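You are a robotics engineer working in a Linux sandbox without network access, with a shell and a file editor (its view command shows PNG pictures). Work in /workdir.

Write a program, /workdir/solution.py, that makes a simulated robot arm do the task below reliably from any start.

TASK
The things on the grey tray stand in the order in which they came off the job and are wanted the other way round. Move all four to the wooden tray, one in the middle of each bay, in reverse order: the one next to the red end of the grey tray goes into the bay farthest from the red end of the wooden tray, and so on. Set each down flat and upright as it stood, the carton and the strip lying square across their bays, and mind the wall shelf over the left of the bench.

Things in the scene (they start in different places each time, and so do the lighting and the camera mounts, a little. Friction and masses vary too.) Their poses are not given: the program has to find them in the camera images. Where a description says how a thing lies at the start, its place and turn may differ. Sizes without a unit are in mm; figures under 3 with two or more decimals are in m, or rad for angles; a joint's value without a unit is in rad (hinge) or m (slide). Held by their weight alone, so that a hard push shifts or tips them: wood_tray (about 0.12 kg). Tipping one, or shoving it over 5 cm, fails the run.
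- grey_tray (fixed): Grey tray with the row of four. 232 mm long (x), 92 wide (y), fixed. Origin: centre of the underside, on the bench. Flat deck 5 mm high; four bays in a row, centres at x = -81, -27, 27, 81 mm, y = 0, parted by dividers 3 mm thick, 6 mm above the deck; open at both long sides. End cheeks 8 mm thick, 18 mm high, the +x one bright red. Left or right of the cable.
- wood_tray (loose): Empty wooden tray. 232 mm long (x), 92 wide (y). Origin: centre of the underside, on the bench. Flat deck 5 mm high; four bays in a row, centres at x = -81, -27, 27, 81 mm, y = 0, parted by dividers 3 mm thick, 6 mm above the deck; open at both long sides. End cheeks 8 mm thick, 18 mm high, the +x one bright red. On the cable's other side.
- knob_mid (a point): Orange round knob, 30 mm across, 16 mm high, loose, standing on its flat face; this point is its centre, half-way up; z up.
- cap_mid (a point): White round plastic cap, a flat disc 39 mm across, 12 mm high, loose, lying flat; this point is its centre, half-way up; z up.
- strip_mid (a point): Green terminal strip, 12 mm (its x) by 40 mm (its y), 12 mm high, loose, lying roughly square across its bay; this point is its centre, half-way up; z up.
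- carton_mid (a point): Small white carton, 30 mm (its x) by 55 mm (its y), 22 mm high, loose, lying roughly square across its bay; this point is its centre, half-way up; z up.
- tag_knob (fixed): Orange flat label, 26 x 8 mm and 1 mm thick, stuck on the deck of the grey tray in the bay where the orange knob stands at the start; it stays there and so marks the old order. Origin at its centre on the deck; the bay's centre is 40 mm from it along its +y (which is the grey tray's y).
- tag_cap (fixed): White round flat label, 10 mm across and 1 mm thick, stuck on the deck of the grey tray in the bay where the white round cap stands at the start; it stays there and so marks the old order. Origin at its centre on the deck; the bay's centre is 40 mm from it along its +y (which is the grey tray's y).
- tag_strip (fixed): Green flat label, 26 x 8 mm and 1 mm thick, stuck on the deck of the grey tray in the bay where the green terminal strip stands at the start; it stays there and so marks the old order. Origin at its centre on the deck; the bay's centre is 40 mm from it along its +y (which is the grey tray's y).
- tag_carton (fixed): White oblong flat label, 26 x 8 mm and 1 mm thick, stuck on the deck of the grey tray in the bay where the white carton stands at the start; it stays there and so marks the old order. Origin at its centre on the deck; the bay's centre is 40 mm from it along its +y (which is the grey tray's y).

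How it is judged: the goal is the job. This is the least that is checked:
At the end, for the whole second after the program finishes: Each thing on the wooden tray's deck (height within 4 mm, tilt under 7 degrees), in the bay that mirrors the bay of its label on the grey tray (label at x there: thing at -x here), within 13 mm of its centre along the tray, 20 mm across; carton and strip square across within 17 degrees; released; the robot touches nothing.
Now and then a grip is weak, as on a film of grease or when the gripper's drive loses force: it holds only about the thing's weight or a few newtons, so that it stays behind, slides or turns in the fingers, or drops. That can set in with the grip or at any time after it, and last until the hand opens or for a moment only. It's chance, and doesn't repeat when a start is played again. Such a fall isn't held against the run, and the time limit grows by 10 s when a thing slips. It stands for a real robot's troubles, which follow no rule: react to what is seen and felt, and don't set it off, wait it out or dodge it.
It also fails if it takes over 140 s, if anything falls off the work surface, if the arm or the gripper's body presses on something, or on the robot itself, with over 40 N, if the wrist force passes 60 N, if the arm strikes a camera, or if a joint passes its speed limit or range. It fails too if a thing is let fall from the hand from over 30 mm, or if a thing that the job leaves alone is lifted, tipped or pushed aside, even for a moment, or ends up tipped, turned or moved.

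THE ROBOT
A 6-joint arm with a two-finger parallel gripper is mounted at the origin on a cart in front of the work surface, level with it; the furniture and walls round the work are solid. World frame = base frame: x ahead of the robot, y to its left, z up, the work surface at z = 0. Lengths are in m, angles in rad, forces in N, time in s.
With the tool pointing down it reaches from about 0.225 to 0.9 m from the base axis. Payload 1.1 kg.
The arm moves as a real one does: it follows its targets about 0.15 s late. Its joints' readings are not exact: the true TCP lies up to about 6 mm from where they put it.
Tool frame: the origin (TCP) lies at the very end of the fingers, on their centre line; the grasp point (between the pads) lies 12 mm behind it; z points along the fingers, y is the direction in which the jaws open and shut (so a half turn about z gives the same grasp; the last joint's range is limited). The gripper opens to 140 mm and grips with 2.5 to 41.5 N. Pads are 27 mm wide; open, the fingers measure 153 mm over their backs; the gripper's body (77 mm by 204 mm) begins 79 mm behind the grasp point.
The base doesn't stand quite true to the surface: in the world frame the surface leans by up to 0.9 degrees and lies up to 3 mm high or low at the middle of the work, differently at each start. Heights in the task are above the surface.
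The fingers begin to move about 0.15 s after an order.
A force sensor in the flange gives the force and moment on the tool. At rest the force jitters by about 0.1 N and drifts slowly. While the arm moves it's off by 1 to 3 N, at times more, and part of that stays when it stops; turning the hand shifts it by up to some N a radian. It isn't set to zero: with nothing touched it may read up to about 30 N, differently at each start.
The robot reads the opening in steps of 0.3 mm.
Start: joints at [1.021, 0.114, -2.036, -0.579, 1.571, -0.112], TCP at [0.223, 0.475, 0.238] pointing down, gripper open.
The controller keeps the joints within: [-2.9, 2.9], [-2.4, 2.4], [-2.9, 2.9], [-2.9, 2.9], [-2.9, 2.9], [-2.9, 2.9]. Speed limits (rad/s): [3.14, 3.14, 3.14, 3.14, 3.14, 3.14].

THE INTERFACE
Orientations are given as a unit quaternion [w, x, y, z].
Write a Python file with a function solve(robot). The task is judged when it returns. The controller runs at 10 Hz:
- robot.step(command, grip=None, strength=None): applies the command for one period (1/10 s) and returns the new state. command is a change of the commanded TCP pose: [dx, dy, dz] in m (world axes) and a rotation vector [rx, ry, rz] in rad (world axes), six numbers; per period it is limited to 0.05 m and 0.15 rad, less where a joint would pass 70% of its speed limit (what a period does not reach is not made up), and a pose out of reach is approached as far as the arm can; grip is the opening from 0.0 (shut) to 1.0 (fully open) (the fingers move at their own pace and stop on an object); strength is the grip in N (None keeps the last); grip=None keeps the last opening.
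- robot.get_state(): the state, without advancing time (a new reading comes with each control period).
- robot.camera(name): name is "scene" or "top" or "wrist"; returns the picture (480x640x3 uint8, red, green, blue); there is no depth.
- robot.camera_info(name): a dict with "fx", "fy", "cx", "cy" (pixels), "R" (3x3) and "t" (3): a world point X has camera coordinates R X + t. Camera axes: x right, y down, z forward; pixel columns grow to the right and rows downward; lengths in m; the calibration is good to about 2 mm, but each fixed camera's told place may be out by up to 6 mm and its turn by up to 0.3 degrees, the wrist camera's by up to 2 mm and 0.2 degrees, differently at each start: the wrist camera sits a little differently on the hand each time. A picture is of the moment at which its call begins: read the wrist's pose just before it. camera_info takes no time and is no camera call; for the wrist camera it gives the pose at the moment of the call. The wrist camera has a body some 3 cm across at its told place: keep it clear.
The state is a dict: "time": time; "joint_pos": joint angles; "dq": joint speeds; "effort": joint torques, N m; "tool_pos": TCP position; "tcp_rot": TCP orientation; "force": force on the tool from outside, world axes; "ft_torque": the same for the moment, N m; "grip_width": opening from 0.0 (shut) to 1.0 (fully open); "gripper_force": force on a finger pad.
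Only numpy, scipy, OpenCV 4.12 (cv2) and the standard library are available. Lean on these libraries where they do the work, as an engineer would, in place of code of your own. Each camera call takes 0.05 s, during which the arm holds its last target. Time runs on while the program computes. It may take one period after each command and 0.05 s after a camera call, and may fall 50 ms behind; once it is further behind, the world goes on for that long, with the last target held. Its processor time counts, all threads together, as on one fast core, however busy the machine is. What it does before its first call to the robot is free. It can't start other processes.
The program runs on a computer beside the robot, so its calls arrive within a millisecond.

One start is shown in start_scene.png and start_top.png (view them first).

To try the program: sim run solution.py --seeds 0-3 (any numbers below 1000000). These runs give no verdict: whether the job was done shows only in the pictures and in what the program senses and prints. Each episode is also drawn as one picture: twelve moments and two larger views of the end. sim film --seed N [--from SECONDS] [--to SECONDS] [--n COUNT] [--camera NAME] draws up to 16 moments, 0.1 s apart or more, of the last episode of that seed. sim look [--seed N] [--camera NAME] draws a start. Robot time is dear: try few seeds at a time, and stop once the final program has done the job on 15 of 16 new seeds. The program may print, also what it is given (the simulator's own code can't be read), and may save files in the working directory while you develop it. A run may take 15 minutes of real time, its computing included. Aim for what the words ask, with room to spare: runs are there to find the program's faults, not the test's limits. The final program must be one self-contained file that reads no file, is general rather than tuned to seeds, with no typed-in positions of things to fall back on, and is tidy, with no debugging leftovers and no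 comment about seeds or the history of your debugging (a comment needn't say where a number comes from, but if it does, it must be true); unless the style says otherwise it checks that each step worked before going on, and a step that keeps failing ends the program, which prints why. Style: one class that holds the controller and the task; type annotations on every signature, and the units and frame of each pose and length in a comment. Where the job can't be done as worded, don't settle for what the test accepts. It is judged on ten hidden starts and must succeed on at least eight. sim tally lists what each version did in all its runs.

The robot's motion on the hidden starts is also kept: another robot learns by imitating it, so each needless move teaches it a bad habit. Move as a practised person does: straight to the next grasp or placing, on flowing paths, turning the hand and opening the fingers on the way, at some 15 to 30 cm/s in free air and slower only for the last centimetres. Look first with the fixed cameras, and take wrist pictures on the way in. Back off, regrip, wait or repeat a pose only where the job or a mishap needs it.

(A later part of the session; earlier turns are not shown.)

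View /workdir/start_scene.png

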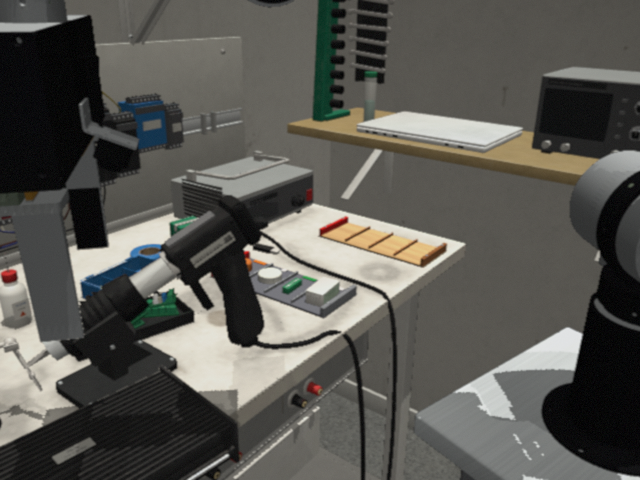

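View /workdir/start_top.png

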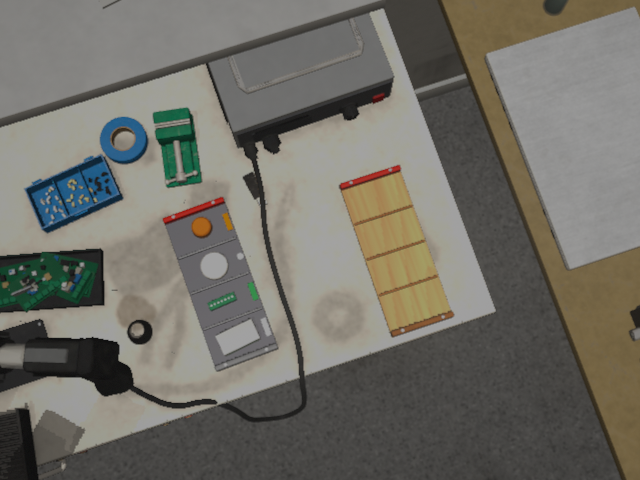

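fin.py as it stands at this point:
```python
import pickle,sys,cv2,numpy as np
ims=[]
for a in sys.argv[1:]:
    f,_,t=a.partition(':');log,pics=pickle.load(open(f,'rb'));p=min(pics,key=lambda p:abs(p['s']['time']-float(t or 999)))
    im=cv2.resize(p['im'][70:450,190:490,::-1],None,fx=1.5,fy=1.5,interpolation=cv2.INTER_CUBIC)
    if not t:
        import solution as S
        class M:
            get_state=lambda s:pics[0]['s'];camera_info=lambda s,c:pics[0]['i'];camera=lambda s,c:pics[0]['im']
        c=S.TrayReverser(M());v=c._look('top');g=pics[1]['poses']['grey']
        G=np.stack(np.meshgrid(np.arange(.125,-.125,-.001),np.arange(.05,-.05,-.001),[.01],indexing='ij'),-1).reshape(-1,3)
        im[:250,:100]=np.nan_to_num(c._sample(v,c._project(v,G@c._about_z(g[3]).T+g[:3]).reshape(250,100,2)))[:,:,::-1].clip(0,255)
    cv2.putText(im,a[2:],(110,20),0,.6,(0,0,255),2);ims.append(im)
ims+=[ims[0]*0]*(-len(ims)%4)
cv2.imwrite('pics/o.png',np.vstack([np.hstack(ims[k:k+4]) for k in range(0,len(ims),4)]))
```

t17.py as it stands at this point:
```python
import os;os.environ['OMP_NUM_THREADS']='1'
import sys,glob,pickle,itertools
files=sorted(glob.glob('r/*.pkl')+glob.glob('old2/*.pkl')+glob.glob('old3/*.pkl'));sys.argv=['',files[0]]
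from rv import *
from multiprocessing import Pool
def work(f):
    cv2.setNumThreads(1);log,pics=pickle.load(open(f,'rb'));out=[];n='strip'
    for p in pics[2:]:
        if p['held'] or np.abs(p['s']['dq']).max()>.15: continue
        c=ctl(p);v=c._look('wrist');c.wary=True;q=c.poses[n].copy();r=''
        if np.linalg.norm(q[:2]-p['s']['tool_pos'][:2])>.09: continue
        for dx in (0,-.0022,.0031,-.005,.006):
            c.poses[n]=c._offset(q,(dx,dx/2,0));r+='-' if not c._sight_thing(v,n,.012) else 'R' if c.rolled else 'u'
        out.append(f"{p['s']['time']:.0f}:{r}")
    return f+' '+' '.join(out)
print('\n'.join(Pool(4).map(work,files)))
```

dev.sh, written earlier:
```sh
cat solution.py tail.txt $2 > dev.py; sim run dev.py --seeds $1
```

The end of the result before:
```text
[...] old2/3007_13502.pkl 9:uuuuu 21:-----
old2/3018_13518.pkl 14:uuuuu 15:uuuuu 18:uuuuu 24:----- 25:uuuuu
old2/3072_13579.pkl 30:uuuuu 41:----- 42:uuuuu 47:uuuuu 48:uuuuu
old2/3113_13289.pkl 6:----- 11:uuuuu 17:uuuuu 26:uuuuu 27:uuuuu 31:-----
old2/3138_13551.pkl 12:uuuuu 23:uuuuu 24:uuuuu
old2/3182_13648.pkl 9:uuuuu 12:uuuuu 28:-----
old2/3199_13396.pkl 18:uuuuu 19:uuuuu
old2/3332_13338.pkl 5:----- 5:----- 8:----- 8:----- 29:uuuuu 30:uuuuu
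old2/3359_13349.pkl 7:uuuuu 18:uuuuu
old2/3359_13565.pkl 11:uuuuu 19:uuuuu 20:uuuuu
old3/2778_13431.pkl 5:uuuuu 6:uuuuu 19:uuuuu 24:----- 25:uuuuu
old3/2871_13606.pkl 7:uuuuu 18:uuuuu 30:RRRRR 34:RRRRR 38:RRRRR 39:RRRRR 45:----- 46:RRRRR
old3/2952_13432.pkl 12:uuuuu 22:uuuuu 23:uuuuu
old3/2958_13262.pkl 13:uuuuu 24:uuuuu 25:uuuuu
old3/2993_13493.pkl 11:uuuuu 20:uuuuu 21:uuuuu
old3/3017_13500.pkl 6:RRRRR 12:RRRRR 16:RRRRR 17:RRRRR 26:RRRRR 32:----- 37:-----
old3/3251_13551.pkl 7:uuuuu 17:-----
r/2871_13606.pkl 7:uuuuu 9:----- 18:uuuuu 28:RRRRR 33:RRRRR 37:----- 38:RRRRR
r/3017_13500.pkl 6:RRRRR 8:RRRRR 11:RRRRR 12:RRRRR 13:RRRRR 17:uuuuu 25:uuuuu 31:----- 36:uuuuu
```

```bash
cd /workdir && sed -i 's/^ONLY=.*/ONLY=("strip",)/' hook1.txt; mkdir -p old4; mv r/*.pkl old4/; sh dev.sh 12,2,17 hook1.txt; python3 fin.py r/*.pkl
```

View /workdir/pics/o.png

```text
seed 12: ran (28.03 s, 0.43 s of it while the program computed)
  peaks (forces smoothed over 0.04 s; joint_speed as a share of its limit): {'wrist_N': 21.86, 'joint_speed': 0.43}
  printed:
    0.0 carton -0.081 [0. 0. 0.] [5. 0. 7.] -> [0. 0. 0.] [5. 0. 7.]
        touch place dz 1.0 F [-2.9 -1.  10.3]
    6.7 knob 0.081 [0. 0. 0.] [4. 0. 7.] -> [0. 0. 0.] [4. 0. 7.]
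        touch place dz 0.4 F [-2.6  0.2  9.8]
    11.2 strip -0.027 [0. 0. 0.] [4. 0. 7.] -> [0. 0. 0.] [4. 0. 7.]
        DROP strip at 0.30 t=13.7
    strip: slipped out of the fingers
        15.8 found strip on grey [538. -69.  10. 222.] score 0.40
    15.8 strip -0.027 [  0. -30.   0.] [4. 0. 7.] -> [  0. -30.   0.] [4. 0. 7.]
        touch place dz 2.0 F [-3.   0.2 17.8]
        touch PICK dz 1.8 F [-4.1  0.1 22.4]
    strip: not seen upright in the middle of its bay after the release
        21.4 found strip on wood [451.  73.   6. 134.] score 0.62
    21.4 cap 0.027 [0. 0. 0.] [4. 0. 7.] -> [0. 0. 0.] [4. 0. 7.]
        touch place dz 2.3 F [-3.6 -0.5 12. ]
    Done. From the wooden tray's red end, with the offset from each bay's middle:
      knob: 3 mm along, 1 mm across
      cap: 1 mm along, 1 mm across
      strip: -1 mm along, 1 mm across
      carton: -2 mm along, 1 mm across
    Done
    knob [2.8 1.5] 0  cap [1.5 0.7] 0  strip [-1.4  0.7] 1  carton [-1.8  1.1] -0
    r/2871_13606.pkl
seed 2: ran (27.99 s, 0.99 s of it while the program computed)
  peaks (forces smoothed over 0.04 s; joint_speed as a share of its limit): {'wrist_N': 7.64, 'joint_speed': 0.24}
  printed:
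    0.0 cap -0.081 [0. 0. 0.] [4. 0. 7.] -> [0. 0. 0.] [4. 0. 7.]
        touch place dz 1.5 F [-1.2  1.   4.8]
    6.4 strip 0.081 [0. 0. 0.] [4. 0. 7.] -> [0. 0. 0.] [4. 0. 7.]
        DROP strip at 0.20 t=8.8
    strip: slipped out of the fingers
        12.2 found strip on grey [446.   8.   6. 162.] score 0.73
    12.2 strip 0.081 [0. 0. 0.] [4. 0. 7.] -> [0. 0. 0.] [4. 0. 7.]
        touch place dz 2.0 F [-1.8  0.2  6.4]
    17.2 carton -0.027 [0. 0. 0.] [5. 0. 7.] -> [0. 0. 0.] [5. 0. 7.]
        touch place dz 0.7 F [-1.8  0.8  4.9]
    21.4 knob 0.027 [0. 0. 0.] [4. 0. 7.] -> [0. 0. 0.] [4. 0. 7.]
        touch place dz 1.1 F [-1.6  0.4  4.1]
    Done. From the wooden tray's red end, with the offset from each bay's middle:
      strip: 2 mm along, -1 mm across
      knob: 3 mm along, -1 mm across
      carton: 0 mm along, -0 mm across
      cap: -2 mm along, -0 mm across
    Done
    strip [ 1.8 -0.8] 0  knob [ 2.7 -0.7] 0  carton [ 0.1 -0.4] -0  cap [-2.2 -0.1] 0
    r/3020_13599.pkl
seed 17: ran (43.3 s, 0.45 s of it while the program computed)
  peaks (forces smoothed over 0.04 s; joint_speed as a share of its limit): {'wrist_N': 13.47, 'joint_speed': 0.49}
  printed:
    0.0 carton -0.081 [0. 0. 0.] [5. 0. 7.] -> [0. 0. 0.] [5. 0. 7.]
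        touch place dz 0.4 F [-2.4  1.1 10.1]
    6.7 knob 0.081 [ 0. 10.  0.] [4. 0. 7.] -> [-11.  10.   0.] [4. 0. 7.]
        touch place dz 3.0 F [-1.   1.   5.9]
    11.1 strip -0.027 [0. 0. 0.] [4. 0. 7.] -> [0. 0. 0.] [4. 0. 7.]
        DROP strip at 0.60 t=13.9
    strip: slipped out of the fingers
        16.2 found strip on bench [542. -97.   0. 220.] score 0.30
    16.2 strip -0.027 [0. 0. 0.] [4. 0. 3.] -> [0. 0. 0.] [4. 0. 7.]
        touch place dz -1.2 F [-1.4  1.2 10.9]
    strip: not seen upright in the middle of its bay after the release
        21.5 found strip on wood [ 525. -185.    5.  237.] score 0.54
    21.5 strip -0.027 [  0. -34.   0.] [ 3.  5. 12.] -> [ 0. 29.  0.] [3. 0. 7.]
    strip: slipped out of the fingers
        24.5 found strip on wood [ 518. -175.    6.  561.] score 0.51
    24.5 strip -0.027 [  0. -34.   0.] [3. 0. 7.] -> [ 0. 29.  0.] [3. 0. 7.]
        touch place dz -0.7 F [-0.8  0.2  3.6]
    29.2 cap 0.027 [0. 0. 0.] [4. 0. 7.] -> [0. 0. 0.] [4. 0. 7.]
    cap: slipped out of the fingers
        32.4 found cap on grey [491. -15.   8. 183.] score 0.75
    32.4 cap 0.027 [0. 0. 0.] [4. 0. 7.] -> [0. 0. 0.] [4. 0. 7.]
        touch place dz 2.2 F [-1.4  0.5  5.9]
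    37.4 strip -0.027 [  0. -10.   0.] [4. 0. 7.] -> [  0. -10.   0.] [4. 0. 7.]
        touch place dz -0.1 F [-2.1  1.5  9.5]
    Done. From the wooden tray's red end, with the offset from each bay's middle:
      knob: 2 mm along, -1 mm across
      cap: 0 mm along, -1 mm across
      strip: -1 mm along, -1 mm across
      carton: -2 mm along, -0 mm across
    Done
    knob [ 2.2 -0.7] 0  cap [ 0.4 -1.1] 0  strip [-0.5 -0.7] -0  carton [-1.9 -0. ] -0
    r/3122_13282.pkl
seed 2 drawn, picture: /workdir/pics/film_81_2.png
seed 12 drawn, picture: /workdir/pics/film_81_12.png
seed 17 drawn, picture: /workdir/pics/film_81_17.png
3 run
```

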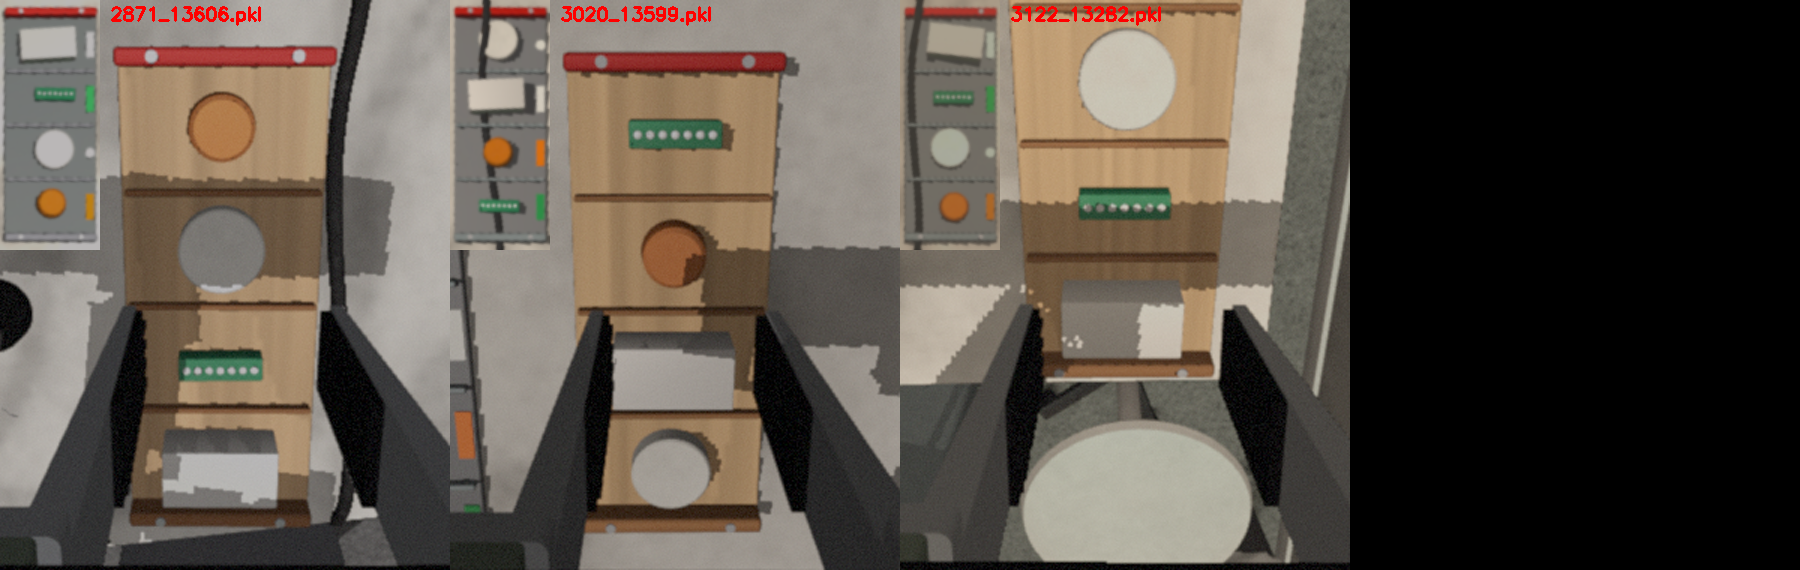

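```bash
cd /workdir && python3 t17.py | tail -3; python3 -m pyflakes solution.py 2>/dev/null; sed -n 1,130p solution.py; sed -n '/def _mark_grey/,/def _scan/p;/def _outline/,/def _silhouette/p' solution.py; grep -n -i "seed\|dbg\|debug" solution.py
```

```text
r/2871_13606.pkl 16:uuuuu 17:uuuuu 21:-uuu- 21:uuuuu 26:----- 27:uuuuu
r/3020_13599.pkl 11:----- 12:uuuuu 17:uuuuu 26:uuuuu 27:uuuuu
r/3122_13282.pkl 15:----- 16:RRRRR 21:RRRRR 22:RRRRR 23:RRRRR 24:RRRRR 25:RRRRR 29:uuuuu 36:----- 37:uuuuu 41:uuuuu 42:uuuuu
"""Move four things from the grey tray to the wooden tray, in reverse order.

The top camera finds the bench, the trays and the things; the wrist camera refines them on the
way in. Each grasp is chosen so that the wide gripper body clears the bench's fittings.

Lengths are in m, angles in rad, forces in N, times in s. Poses are in the world frame:
  flat pose  [x, y, z, yaw]              centre of the underside of something that lies level
  hand pose  [x, y, z, yaw, tilt, roll]  TCP; tilt about the jaws' axis, then roll about tool x
Other arrays:
  outline  rows [x, y, z, nx, ny, nz, foot, r, g, b] in the object's frame: a point of an upper
           edge, its outward normal, the height at which it shows when the wall below it faces the
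           camera (NaN: not to be used then), and colour weights that are higher inside than out
  grasp    [turn, tilt, roll, lift, shift, gap]: the hand's yaw from the thing's, its tilt and
           roll, the fingertips' height over the thing's underside, the hand's offset along the
           jaws, and the room left between each pad and the thing
  boxes    rows [x, y, z, yaw, hx, hy, hz]: centre, turn about z and half sizes
"""
from __future__ import annotations

import math
from itertools import product
from typing import Any, Callable

import cv2
import numpy as np
from numpy.lib.stride_tricks import sliding_window_view
from scipy.optimize import linear_sum_assignment
from scipy.spatial.transform import Rotation

Array = np.ndarray
View = dict[str, Array]  # a picture (NaN where nothing can be seen) and its camera
Colour = tuple[float, float, float]

# Weights of red, green and blue that bring out a colour.
RED, GREEN, WARM, COOL = (1.0, -1.5, 0.5), (-1.0, 1.8, -0.8), (1.0, 0.0, -1.0), (-1.0, 0.0, 1.0)
WHITE, LIGHT, DARK = (0.0, 0.0, 1.0), (0.5, 0.5, 0.0), (-0.5, -0.5, 0.0)
BORDER = 80  # px of blank added round each picture

# Things: size (m, own x, y, z) and look.
SIZE = {"knob": (0.030, 0.030, 0.016), "cap": (0.039, 0.039, 0.012),
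        "strip": (0.012, 0.040, 0.012), "carton": (0.030, 0.055, 0.022)}
ROUND = {"knob": 0.0141, "cap": 0.0191}  # m, radius of the flat top
COLOUR = {"knob": WARM, "cap": WHITE, "strip": GREEN, "carton": WHITE, "grey": DARK, "wood": WARM}
ON_TRAY = {("knob", "wood"): (1.0, 0.0, -1.8),  # where other weights part a thing from the deck
           ("cap", "wood"): COOL, ("carton", "wood"): COOL,
           ("cap", "grey"): LIGHT, ("carton", "grey"): LIGHT}
MATCH = {"knob": 0.40, "cap": 0.33, "strip": 0.45, "carton": 0.33}  # least score of a sighting

# Trays (m, tray frame).
BAYS = (-0.081, -0.027, 0.027, 0.081)
DIVIDERS = (-0.054, 0.0, 0.054)
DECK, RIB, CHEEK = 0.005, 0.011, 0.018  # heights of the deck, the dividers and the cheeks
HALF_LENGTH, HALF_WIDTH = 0.116, 0.046
LABEL, ROUND_LABEL, LABEL_Y = (0.026, 0.008, 0.001), {"cap": 0.005}, -0.040  # size, radius, place
TRAY = np.array([(0, 0, DECK / 2, 0, HALF_LENGTH, HALF_WIDTH, DECK / 2)]  # deck, dividers, cheeks
                + [(x, 0, RIB / 2, 0, 0.0015, HALF_WIDTH, RIB / 2) for x in DIVIDERS]
                + [(x, 0, CHEEK / 2, 0, 0.004, HALF_WIDTH, CHEEK / 2) for x in (-0.112, 0.112)])
BAY_ORDER = (3, 0, 2, 1)  # each pick lies across from the placing before it

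# The bench frame: origin at its front right corner, x towards the wall, y to the left.
BENCH_SEARCH = np.array([0.44, -0.285, 0.0, 0.262])  # flat pose round which the corner is sought
FITTINGS = np.array([  # keep-out boxes (m, bench frame), measured with the cameras and by touch
    (0.119, 0.618, 0.104, -0.367, 0.029, 0.130, 0.104),  # heat gun
    (0.440, 0.155, 0.047, 0.0, 0.100, 0.125, 0.047),     # power unit
    (0.455, 0.155, 0.061, 0.0, 0.075, 0.105, 0.061),     # its handle
    (0.150, -0.192, 0.085, 0.0, 0.400, 0.150, 0.085),    # side shelf and the space below it
    (0.435, 0.600, 0.500, 0.0, 0.150, 0.550, 0.100)])    # wall shelf
BENCH_MIDDLE = 0.27  # m, bench y half-way between the heat gun and the side shelf

# The hand (m, tool frame).
STROKE, PAD_HALF, FINGER = 0.140, 0.0135, 0.0065
HAND = np.array([(0, 0, -0.146, 0, 0.025, 0.102, 0.044),             # body
                 (0, 0, -0.097, 0, 0.022, 0.068, 0.006),             # finger carriages
                 (-0.038, 0, -0.108, 0, 0.014, 0.016, 0.020),        # bracket
                 (0.077, -0.010, -0.173, 0, 0.018, 0.018, 0.018),    # camera
                 (0, 0, -0.230, 0, 0.028, 0.028, 0.045)])            # wrist
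PAD_LOOK = np.array([0.00154, -0.00109, -0.0024])  # mean offset of the pads' dark outline
LAG = np.array([0.9, 0.38, 0.09])  # share of each of the last three moves not yet carried out

ROOM, FINGER_ROOM = 0.011, 0.0025  # m wanted round the fittings, and between fingers and trays
CARRY, LOOK = 0.060, 0.115         # m, TCP over the bench when carrying and when looking round
STRAIGHT = 0.022                   # m of vertical motion at each end of a route
SPEED, CREEP, ACCEL = 0.28, 0.016, 0.8  # m/s, m/s, m/s^2
TURN_LENGTH = 0.24                 # m of path that one rad of turning counts as
GRIP, TOUCH, BUMP = 14.0, 3.5, 14.0  # N
TILTS = (0.0, 0.18, -0.18, 0.35, -0.35, -0.52)  # rad, tried for a grasp
ROLLS = ((-0.6, 0.5), (-0.45, 0.65))  # rad: tilts at picking and placing that turn the strip over
ATTEMPTS = 8


class TrayReverser:
    """Perception, grasp planning, motion control and the task's sequence."""

    def __init__(self, robot: Any) -> None:
        self.robot = robot
        self.state = robot.get_state()
        position, rotation = self._tool()
        yaw = np.arctan2(rotation[1, 0], rotation[0, 0])
        self.hand = np.r_[position, yaw, 0.0, 0.0]  # hand pose last asked for
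        self.sent = (position, Rotation.from_matrix(rotation))  # the controller's target
        self.moves = np.zeros((3, 3))  # m, world: the last three moves, newest first
        self.trim = np.zeros(3)  # m, world: added to the target to cancel the servo's offset
        self.free_force = np.array(self.state["force"])  # N, world: reading with nothing touched
        self.opening = STROKE  # m
        self.route = self.hand[None]  # hand poses
        self.times = self.left = np.zeros(1)  # s from the route's start; m still to go
        self.clock = self.stamp = 0.0  # s along the route; robot time of the last step on it
        self.mount = np.zeros(3)  # m, tool frame: correction of the wrist camera's place
        self.poses: dict[str, Array] = {}  # flat poses of the bench, the trays and the things
        self.bay: dict[str, float] = {}  # m, wooden tray's x at which each thing belongs
        self.outlines = {(name, ground): self._outline(name, ground) for name in [*COLOUR, "bench"]
                         for ground in ("grey", "wood", "bench", "label")}
        self.sighted: set[str] = set()  # trays that the wrist camera has seen
        self.height_doubt = {"grey": 0.005, "wood": 0.005}  # m, how far a view may move the height
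        self.oddments = np.zeros((0, 7))  # boxes, bench frame: small loose items to leave alone
        self.wary = False  # whether the thing in work has had a mishap
        self.rolled = False  # whether a fall has left the strip on its side
        self.astray = False  # whether the thing in work may be far from its last known pose
        self.held: str | None = None
        self.held_width = 0.0  # m
        self.room = ROOM  # m, grows after a bump

    # ---------------------------------------------------------------- the task

    def run(self) -> None:
        """Do the job. Raises RuntimeError, with the reason, if it has to give up."""
        todo = self._survey()
        self._calibrate_mount()
        for _ in range(ATTEMPTS):
            for name in todo:
    def _mark_grey_tray(self) -> None:
        """Let the red cheek, the labels and the things on it stand for the grey tray's outline.

        Its long sides merge with its shadow, and say nothing of its place along them.
        """
        grey, outline = self.poses["grey"], self._outline("grey", "bench")
        marks = [(outline[(outline[:, 7:] == RED).all(1)], np.zeros(4))]
        for name, bay in self.bay.items():
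            marks.append((self.outlines[name, "label"], np.array([-bay, LABEL_Y, DECK, 0])))
            if name in self.poses and self._ground(self.poses[name]) == "grey":
                pose = np.r_[self._local(grey, self.poses[name]), self.poses[name][3] - grey[3]]
                marks.append((self.outlines[name, "grey"][::3], pose))
        self.outlines["grey", "bench"] = np.vstack([
            np.c_[rows[:, :3] @ self._about_z(pose[3]).T + pose[:3],
                  rows[:, 3:6] @ self._about_z(pose[3]).T, rows[:, 6] + pose[2], rows[:, 7:]]
            for rows, pose in marks])

    def _sight_tray(self, view: View, name: str, sharp: bool = True) -> None:
        """Refine a tray's pose, and with it the things on it; at first, the whole map.

        Sideways blur makes the wooden tray look narrower, so its height needs a sharp view.
        """
        view = self._without_cable(view)
        self._mark_grey_tray()
        old, known = self.poses[name], name in self.sighted
        shift, turn = (0.003, 0.01) if known else (0.01, 0.02)  # m and rad of doubt
        levels = sharp or name == "grey"
        rises = (0.0, 0.005, -0.005) if levels else (0.0,)
        _, pose = self._search(view, name, old, 2.5 * shift, (0.0,))
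        score, pose = max((self._search(view, name, pose + (0, 0, rise, 0), 0.004, (0, -0.02, 0.02))
                           for rise in rises), key=lambda f: f[0])
        if score < 0.17:
            return
        height = 1e-5
        if levels:
            height, self.height_doubt[name] = self.height_doubt[name], 0.0006
        pose = self._fit(view, name, pose, old, (shift, shift, height, turn))
        for key, other in list(self.poses.items()):
            if key in SIZE and self._ground(other) == name:
                self.poses[key] = self._offset(pose, self._local(old, other))
                self.poses[key][3] += other[3] - old[3]
            elif not self.sighted:
                self.poses[key] = other + np.r_[(pose - old)[:3], 0]
        self.poses[name] = pose
        self.sighted.add(name)

    def _sight_thing(self, view: View, name: str, radius: float) -> bool:
        """Refine a thing's pose if it is seen within radius (m) of where it is expected."""
        score, pose = self._search(view, name, self._rested(self.poses[name]), radius,
                                   self._turns(name, 0.27))
        if score < MATCH[name] or not self._plausible(view, name, pose):
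            return False
        self._accept(view, name, pose)
        return True

    def _accept(self, view: View, name: str, pose: Array) -> None:
        """Take a sighting at a flat pose; after a mishap, see that the strip's screws face up."""
        pose = self._rested(pose)
        pose = self.poses[name] = self._fit(view, name, pose, pose, (0.01, 0.01, 1e-5, 0.2))
        if name == "strip" and self.wary:
            top = np.array(list(product(np.linspace(-0.002, 0.002, 5),
                                        np.linspace(-0.018, 0.018, 40), [SIZE[name][2]])))
            pixels = self._project(view, top @ self._about_z(pose[3]).T + pose[:3])
            colours = self._sample(view, pixels.reshape(5, 40, 2))
            pale = np.int8(colours @ GREEN < 0.2 * colours.max(2))
            self.rolled = bool((np.diff(pale) > 0).sum(1).max() < 3)

    def _scan(self, views: list[View], name: str) -> bool:
    def _outline(name: str, ground: str) -> Array:
        """The outline of the bench, a tray, a thing as it shows on that ground, or its label."""
        def edge(a: Any, b: Any, top: float, foot: float, colour: Colour, count: int) -> Array:
            """Rows for the edge from a to b (m, own x and y), the inside on its left."""
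            run = np.subtract(b, a)
            tx, ty = run / np.linalg.norm(run)
            return np.c_[a + np.outer((np.arange(count) + 0.5) / count, run),
                         np.tile([top, ty, -tx, 0, foot, *colour], (count, 1))]

        if name == "bench":
            return np.vstack([edge((0, 0), (0.3, 0), 0, 0, LIGHT, 30),
                              edge((0, 0.42), (0, 0), 0, 0, LIGHT, 40)])
        if name in SIZE:
            (x, y, top), radius, spacing = SIZE[name], ROUND.get(name), 0.0016
            if ground == "label":
                (x, y, top), radius, spacing = LABEL, ROUND_LABEL.get(name), 0.003
                ground = "grey"
            if radius:
                angles = np.linspace(0, 2 * np.pi, min(round(2 * np.pi * radius / spacing), 60) + 1)
                corners = np.c_[np.cos(angles), np.sin(angles)] * radius
            else:
                corners = np.array([(1, -1), (1, 1), (-1, 1), (-1, -1), (1, -1)]) * (x / 2, y / 2)
            colour = ON_TRAY.get((name, ground), COLOUR[name])
            rows = np.vstack([edge(a, b, top, 0, colour, min(round(math.dist(a, b) / spacing), 16))
                              for a, b in zip(corners, corners[1:])])
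            if COLOUR[name] == WHITE and ground != "wood":
                rows[:, 6] = top  # its walls are as grey as the ground
            elif name == "knob" or ground != "wood":
                rows[::2, 6] = top  # a wall shows its upper or its lower edge, as the light falls
            return rows
        x, y, colour = HALF_LENGTH, HALF_WIDTH, COLOUR[name]
        foot = 0.0 if name == "grey" else DECK  # dark walls extend only the dark tray's outline
        rows = [edge((-0.105, -y), (0.105, -y), DECK, foot, colour, 40),
                edge((0.105, y), (-0.105, y), DECK, foot, colour, 40),
                edge((x, -0.042), (x, 0.042), CHEEK, np.nan, RED, 24),
                edge((0.108, 0.042), (0.108, -0.042), CHEEK, np.nan, RED, 24),
                edge((0.109, -y), (0.115, -y), CHEEK, CHEEK, RED, 3),
                edge((0.115, y), (0.109, y), CHEEK, CHEEK, RED, 3)]
        if name == "wood":  # the grey tray's plain cheek and dividers do not show reliably
            rows.append(edge((-x, 0.042), (-x, -0.042), CHEEK, CHEEK, colour, 18))
            for middle, side in product(DIVIDERS, (-1, 1)):
                face = middle + side * 0.0015
                rows.append(edge((face, -0.04 * side), (face, 0.04 * side), RIB, DECK, DARK, 10))
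        return np.vstack(rows)

    def _silhouette(self, view: View, name: str, pose: Array) -> tuple[Array, Array, Array, Array]:
```

```bash
cd /workdir && md5sum solution.py && sim run solution.py --seeds 200-207 | grep -v "Done. From\|printed"; cat > ends.py <<'E'
import sys,glob,cv2,numpy as np
ims=[]
for s in sys.argv[1:]:
    f=max(glob.glob(f'pics/film_*_{s}.png'),key=lambda f:int(f.split('_')[1]));im=cv2.imread(f)[675:]
    im=np.hstack([im[:,170:470],im[:,730:1080]]);cv2.putText(im,s,(5,40),0,1,(0,0,255),2);ims.append(im)
ims+=[ims[0]*0]*(-len(ims)%3)
cv2.imwrite('pics/o.png',np.vstack([np.hstack(ims[k:k+3]) for k in range(0,len(ims),3)]))
E
python3 ends.py $(seq 200 207)
```

View /workdir/pics/o.png

```text
186fcb8f984bf60e3fd672db86f20158  solution.py
seed 200: ran (22.12 s, 0.07 s of it while the program computed)
  peaks (forces smoothed over 0.04 s; joint_speed as a share of its limit): {'wrist_N': 13.76, 'joint_speed': 0.22}
      strip: 3 mm along, 0 mm across
      knob: 2 mm along, -1 mm across
      cap: 1 mm along, -1 mm across
      carton: -1 mm along, 0 mm across
seed 201: ran (24.78 s, 0.18 s of it while the program computed)
  peaks (forces smoothed over 0.04 s; joint_speed as a share of its limit): {'wrist_N': 15.63, 'joint_speed': 0.24}
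    cap: slipped out of the fingers
      knob: 3 mm along, -1 mm across
      strip: 2 mm along, -1 mm across
      cap: 1 mm along, -1 mm across
      carton: -2 mm along, 0 mm across
seed 202: ran (21.19 s, 0.14 s of it while the program computed)
  peaks (forces smoothed over 0.04 s; joint_speed as a share of its limit): {'wrist_N': 9.64, 'joint_speed': 0.24}
      strip: 2 mm along, -0 mm across
      cap: 0 mm along, -0 mm across
      carton: -1 mm along, 0 mm across
      knob: -0 mm along, 0 mm across
seed 203: ran (22.02 s, 0.17 s of it while the program computed)
  peaks (forces smoothed over 0.04 s; joint_speed as a share of its limit): {'wrist_N': 14.07, 'joint_speed': 0.24}
      knob: 3 mm along, -0 mm across
      carton: 0 mm along, -0 mm across
      strip: 2 mm along, -1 mm across
      cap: -0 mm along, -1 mm across
seed 204: ran (21.83 s, 0.18 s of it while the program computed)
  peaks (forces smoothed over 0.04 s; joint_speed as a share of its limit): {'wrist_N': 16.5, 'joint_speed': 0.23}
      cap: 3 mm along, -1 mm across
      carton: -0 mm along, -0 mm across
      knob: 3 mm along, -1 mm across
      strip: 1 mm along, -0 mm across
seed 205: ran (25.18 s, 0.08 s of it while the program computed)
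  peaks (forces smoothed over 0.04 s; joint_speed as a share of its limit): {'wrist_N': 16.28, 'joint_speed': 0.26}
    carton: slipped out of the fingers
      cap: 3 mm along, -1 mm across
      strip: 2 mm along, -1 mm across
      knob: 2 mm along, -1 mm across
      carton: -0 mm along, -0 mm across
seed 206: ran (22.28 s, 0.13 s of it while the program computed)
  peaks (forces smoothed over 0.04 s; joint_speed as a share of its limit): {'wrist_N': 17.03, 'joint_speed': 0.25}
      cap: 2 mm along, -1 mm across
      strip: 1 mm along, 0 mm across
      knob: 3 mm along, -1 mm across
      carton: -2 mm along, 1 mm across
seed 207: ran (23.2 s, 0.15 s of it while the program computed)
  peaks (forces smoothed over 0.04 s; joint_speed as a share of its limit): {'wrist_N': 13.97, 'joint_speed': 0.22}
      cap: 3 mm along, 4 mm across
      strip: 1 mm along, -1 mm across
      carton: -1 mm along, -1 mm across
      knob: -0 mm along, 0 mm across
seed 200 drawn, picture: /workdir/pics/film_89_200.png
seed 201 drawn, picture: /workdir/pics/film_89_201.png
seed 202 drawn, picture: /workdir/pics/film_89_202.png
seed 203 drawn, picture: /workdir/pics/film_89_203.png
seed 204 drawn, picture: /workdir/pics/film_89_204.png
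seed 205 drawn, picture: /workdir/pics/film_89_205.png
seed 206 drawn, picture: /workdir/pics/film_89_206.png
seed 207 drawn, picture: /workdir/pics/film_89_207.png
8 run
```

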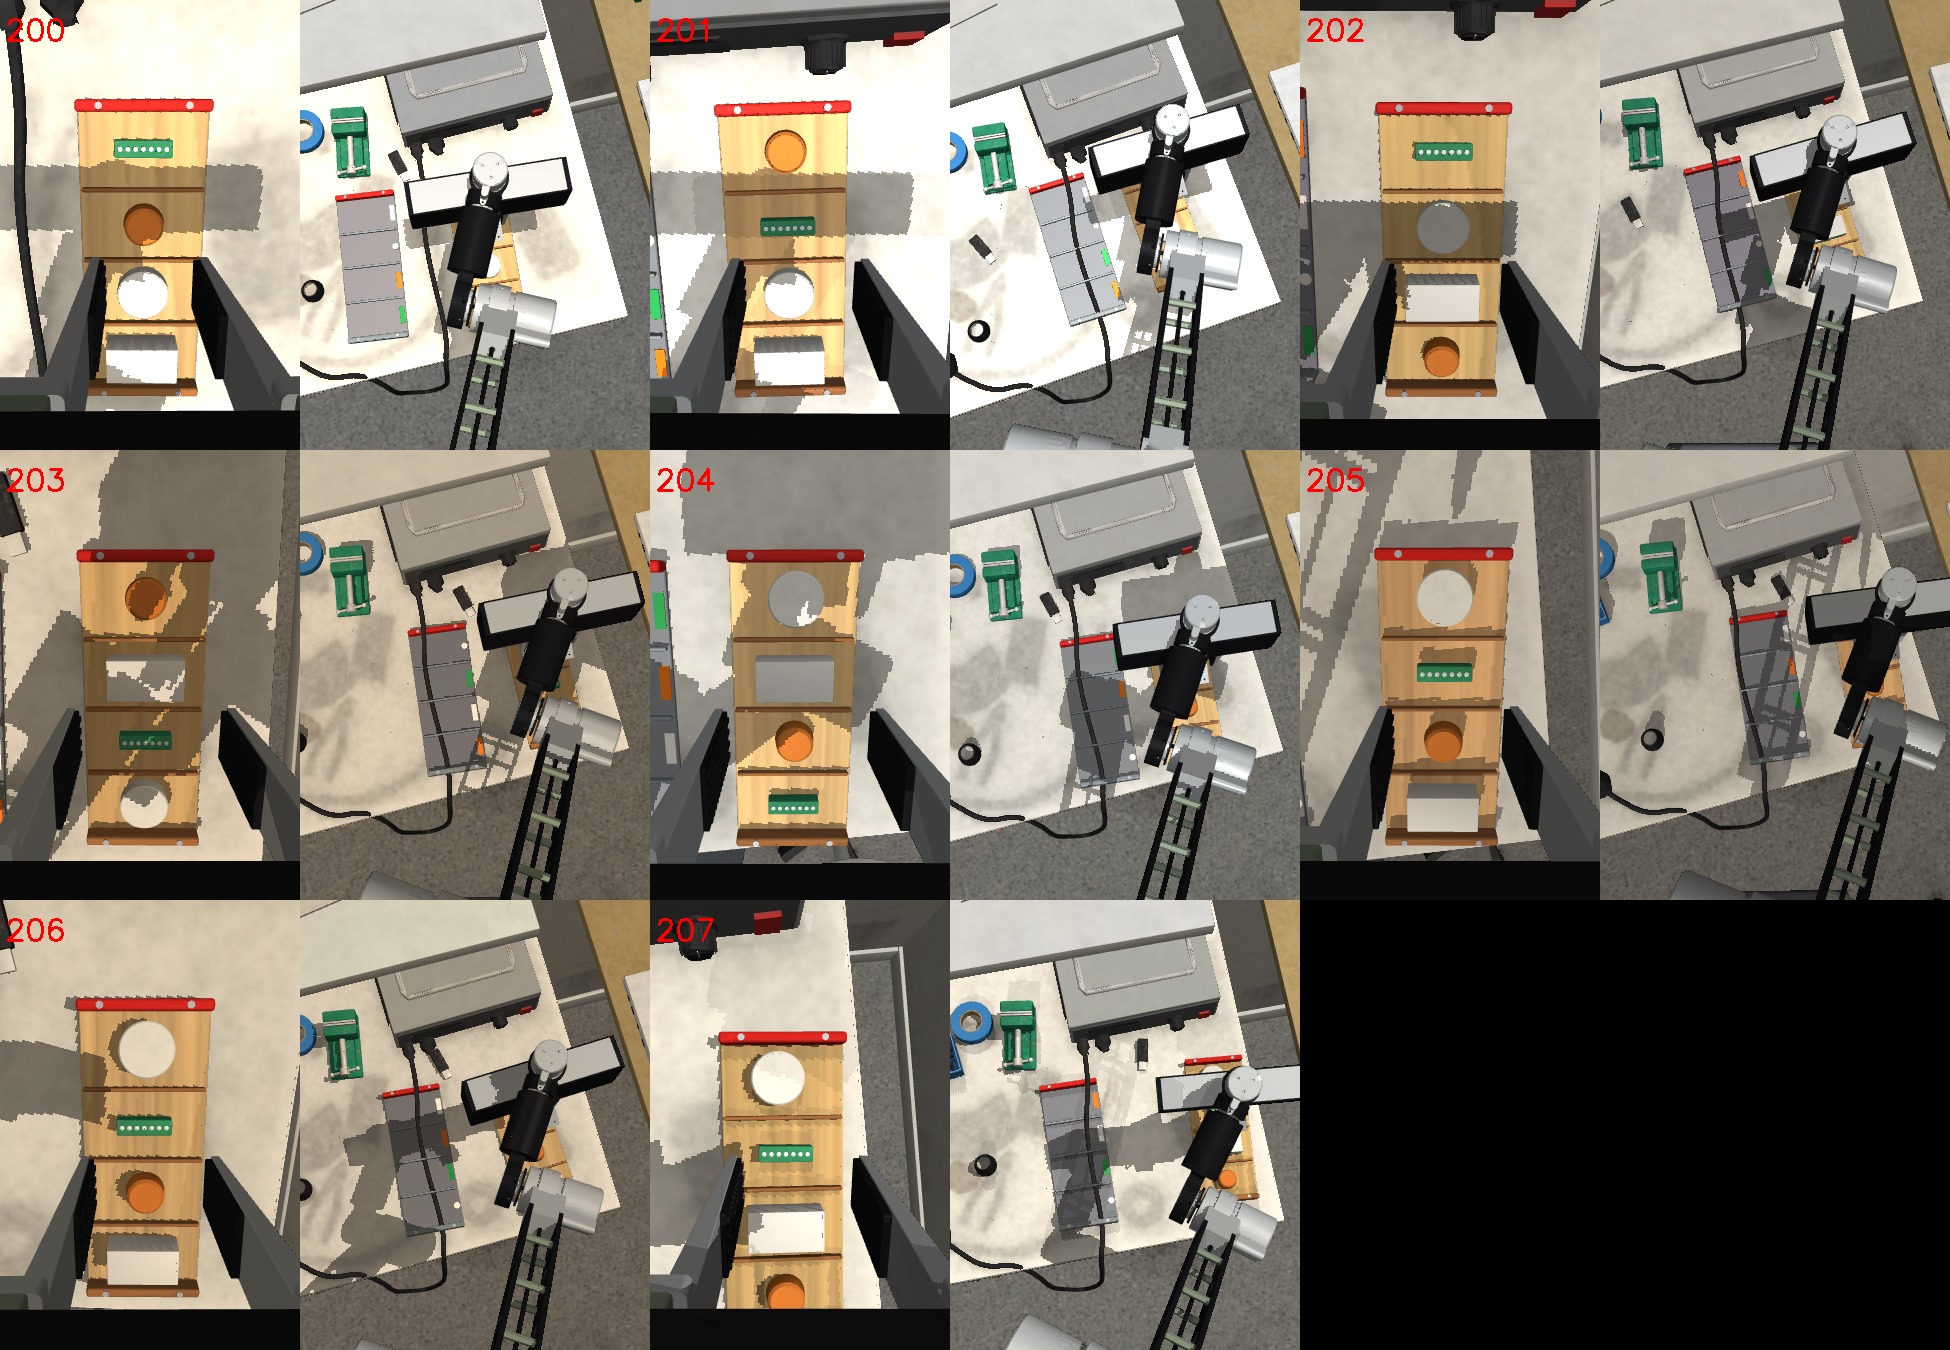

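```bash
cd /workdir && sim run solution.py --seeds 208-215 | grep -v "printed\|drawn"; python3 ends.py $(seq 208 215); sim tally | tail -14; md5sum solution.py
```

View /workdir/pics/o.png

```text
seed 208: ran (21.92 s, 0.17 s of it while the program computed)
  peaks (forces smoothed over 0.04 s; joint_speed as a share of its limit): {'wrist_N': 9.39, 'joint_speed': 0.26}
    Done. From the wooden tray's red end, with the offset from each bay's middle:
      carton: 1 mm along, -1 mm across
      knob: 2 mm along, -1 mm across
      cap: -0 mm along, -0 mm across
      strip: -3 mm along, -0 mm across
seed 209: ran (23.37 s, 0.12 s of it while the program computed)
  peaks (forces smoothed over 0.04 s; joint_speed as a share of its limit): {'wrist_N': 18.71, 'joint_speed': 0.32}
    Done. From the wooden tray's red end, with the offset from each bay's middle:
      carton: 1 mm along, 1 mm across
      knob: 2 mm along, 1 mm across
      cap: -1 mm along, 1 mm across
      strip: 1 mm along, 1 mm across
seed 210: ran (22.57 s, 0.12 s of it while the program computed)
  peaks (forces smoothed over 0.04 s; joint_speed as a share of its limit): {'wrist_N': 15.36, 'joint_speed': 0.24}
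    Done. From the wooden tray's red end, with the offset from each bay's middle:
      strip: 2 mm along, 1 mm across
      cap: 1 mm along, 0 mm across
      carton: -1 mm along, 1 mm across
      knob: 0 mm along, 1 mm across
seed 211: ran (22.52 s, 0.27 s of it while the program computed)
  peaks (forces smoothed over 0.04 s; joint_speed as a share of its limit): {'wrist_N': 11.45, 'joint_speed': 0.24}
    Done. From the wooden tray's red end, with the offset from each bay's middle:
      knob: 2 mm along, 5 mm across
      cap: -0 mm along, -2 mm across
      carton: -2 mm along, -0 mm across
      strip: -0 mm along, 3 mm across
seed 212: ran (21.54 s, 0.09 s of it while the program computed)
  peaks (forces smoothed over 0.04 s; joint_speed as a share of its limit): {'wrist_N': 18.25, 'joint_speed': 0.24}
    Done. From the wooden tray's red end, with the offset from each bay's middle:
      strip: 3 mm along, 1 mm across
      knob: 3 mm along, 1 mm across
      cap: 1 mm along, 1 mm across
      carton: -1 mm along, 1 mm across
seed 213: ran (22.37 s, 0.12 s of it while the program computed)
  peaks (forces smoothed over 0.04 s; joint_speed as a share of its limit): {'wrist_N': 13.98, 'joint_speed': 0.22}
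    Done. From the wooden tray's red end, with the offset from each bay's middle:
      cap: 2 mm along, 1 mm across
      strip: 1 mm along, 1 mm across
      knob: 3 mm along, 1 mm across
      carton: -2 mm along, 1 mm across
seed 214: ran (23.32 s, 0.07 s of it while the program computed)
  peaks (forces smoothed over 0.04 s; joint_speed as a share of its limit): {'wrist_N': 17.9, 'joint_speed': 0.21}
    Done. From the wooden tray's red end, with the offset from each bay's middle:
      strip: 2 mm along, 0 mm across
      knob: 2 mm along, -1 mm across
      cap: 1 mm along, -1 mm across
      carton: -2 mm along, 0 mm across
seed 215: ran (21.38 s, 0.23 s of it while the program computed)
  peaks (forces smoothed over 0.04 s; joint_speed as a share of its limit): {'wrist_N': 11.82, 'joint_speed': 0.24}
    Done. From the wooden tray's red end, with the offset from each bay's middle:
      strip: 1 mm along, -0 mm across
      cap: 0 mm along, -1 mm across
      knob: 1 mm along, 0 mm across
      carton: -4 mm along, 1 mm across
8 run
versions 1-8: 49 runs
version 9, dev.py: 4 runs, on seeds 5,7,9,23; peak wrist force 16 N, highest fall 37 mm, largest shift of a thing to be left alone 0 mm
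version 10, dev.py: 3 runs, on seeds 3,15,23; peak wrist force 13 N, highest fall 0 mm, largest shift of a thing to be left alone 0 mm
version 11, solution.py: 4 runs, on seeds 100-103; peak wrist force 55 N, highest fall 0 mm, largest shift of a thing to be left alone 0 mm
version 12, dev.py: 1 runs, on seeds 100; peak wrist force 55 N, highest fall 0 mm, largest shift of a thing to be left alone 0 mm
version 13, dev.py: 3 runs, on seeds 15,100,102; peak wrist force 15 N, highest fall 0 mm, largest shift of a thing to be left alone 0 mm
version 14, solution.py: 6 runs, on seeds 110-115; peak wrist force 46 N, highest fall 1 mm, largest shift of a thing to be left alone 0 mm
version 15, dev.py: 2 runs, on seeds 110,114; peak wrist force 46 N, highest fall 0 mm, largest shift of a thing to be left alone 0 mm
version 16, dev.py: 2 runs, on seeds 110,114; peak wrist force 21 N, highest fall 0 mm, largest shift of a thing to be left alone 0 mm
version 17, dev.py: 2 runs, on seeds 12,26; peak wrist force 24 N, highest fall 39 mm, largest shift of a thing to be left alone 0 mm
version 18, dev.py: 2 runs, on seeds 12,26; peak wrist force 18 N, highest fall 26 mm, largest shift of a thing to be left alone 0 mm
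version 19, dev.py: 3 runs, on seeds 2,12,17; peak wrist force 22 N, highest fall 43 mm, largest shift of a thing to be left alone 0 mm
version 20, solution.py as it stands: 16 runs, on seeds 200-215; peak wrist force 19 N, highest fall 0 mm, largest shift of a thing to be left alone 0 mm
186fcb8f984bf60e3fd672db86f20158  solution.py
```

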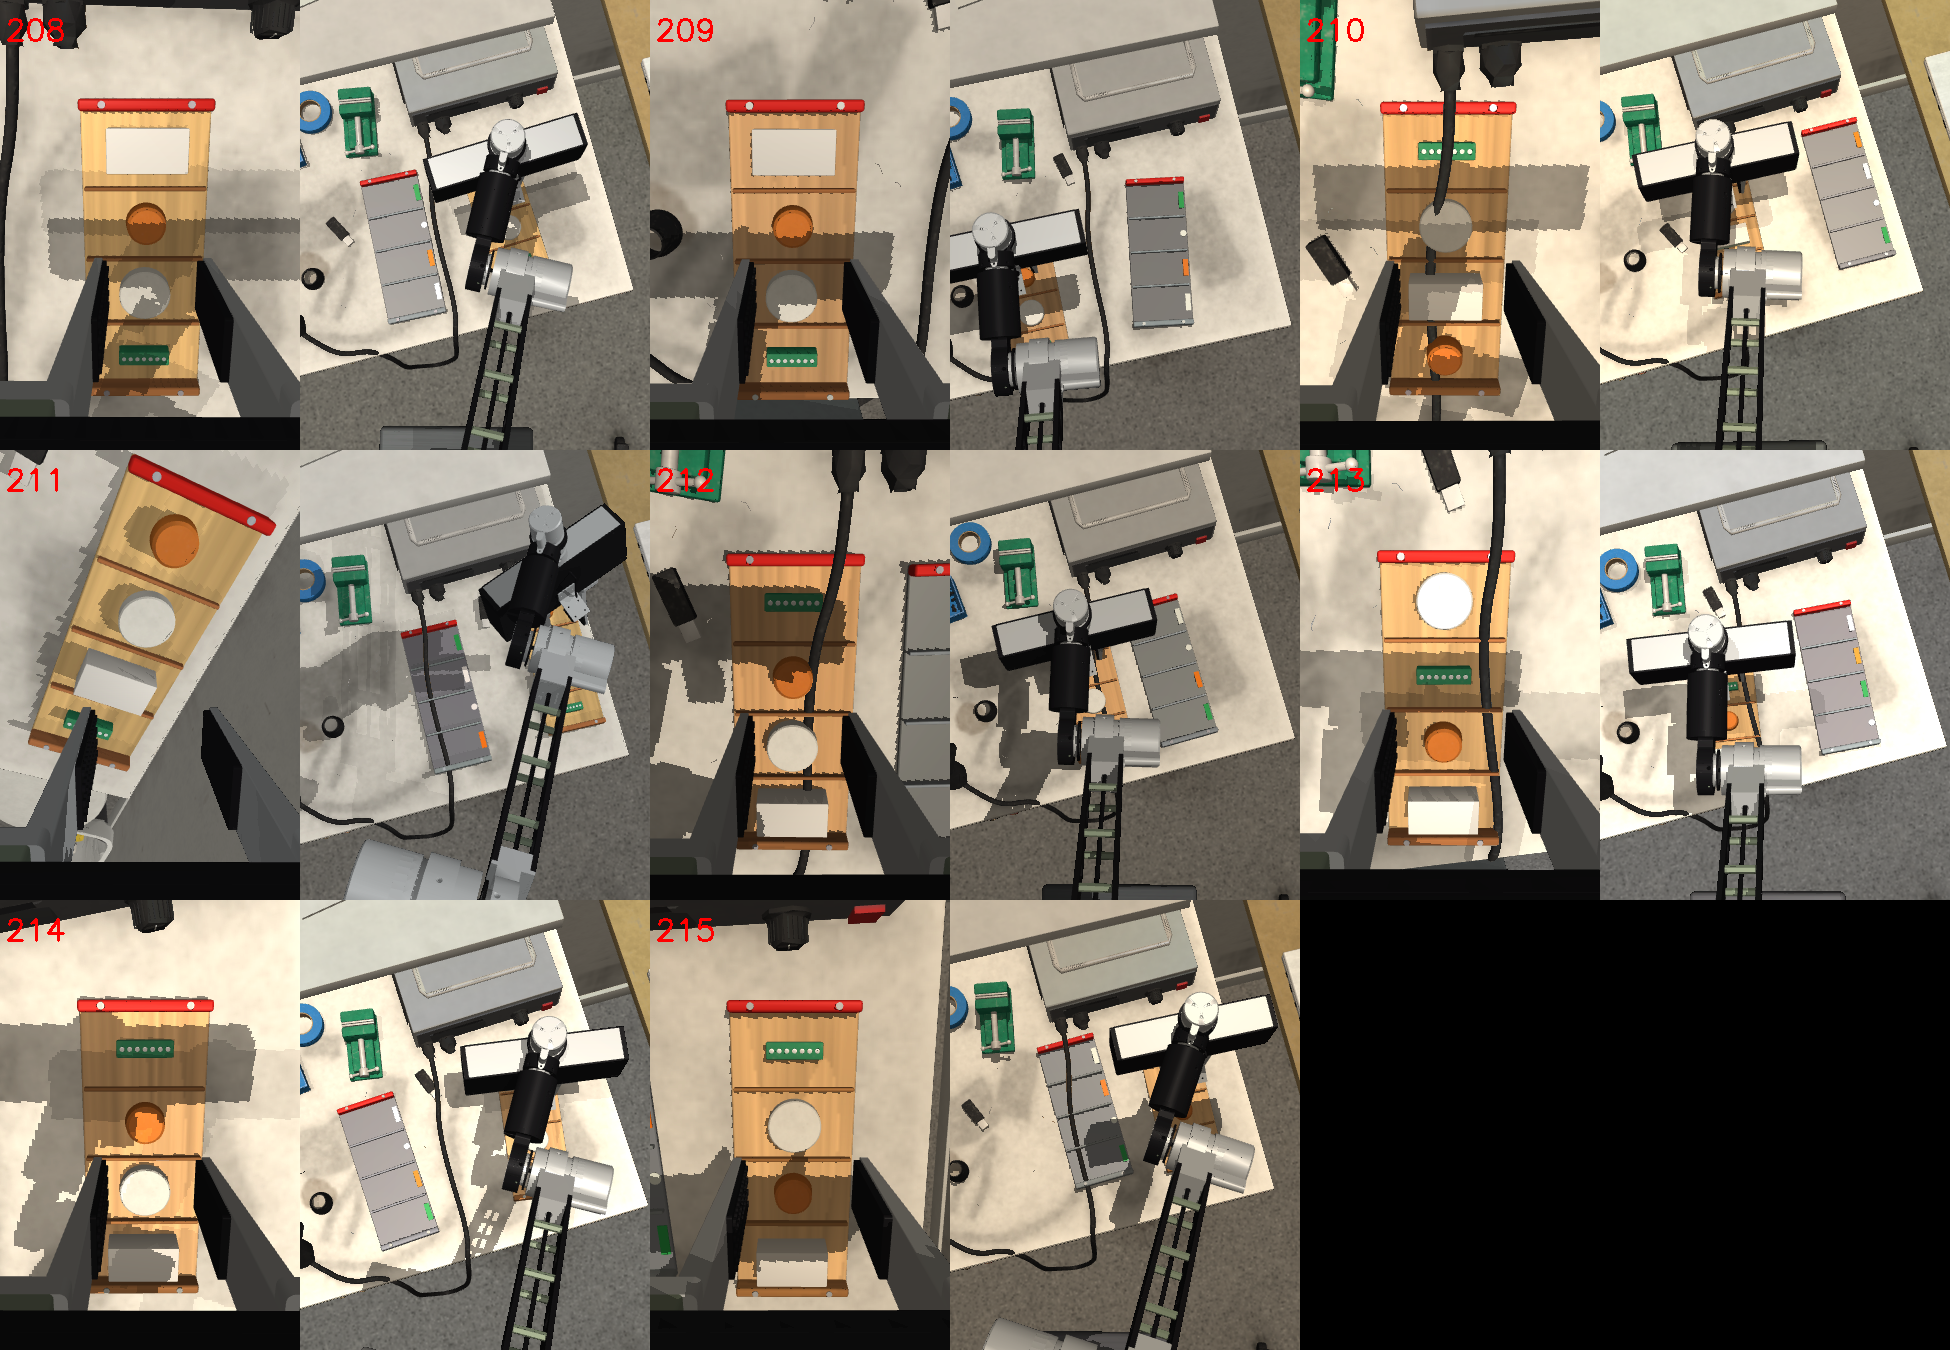

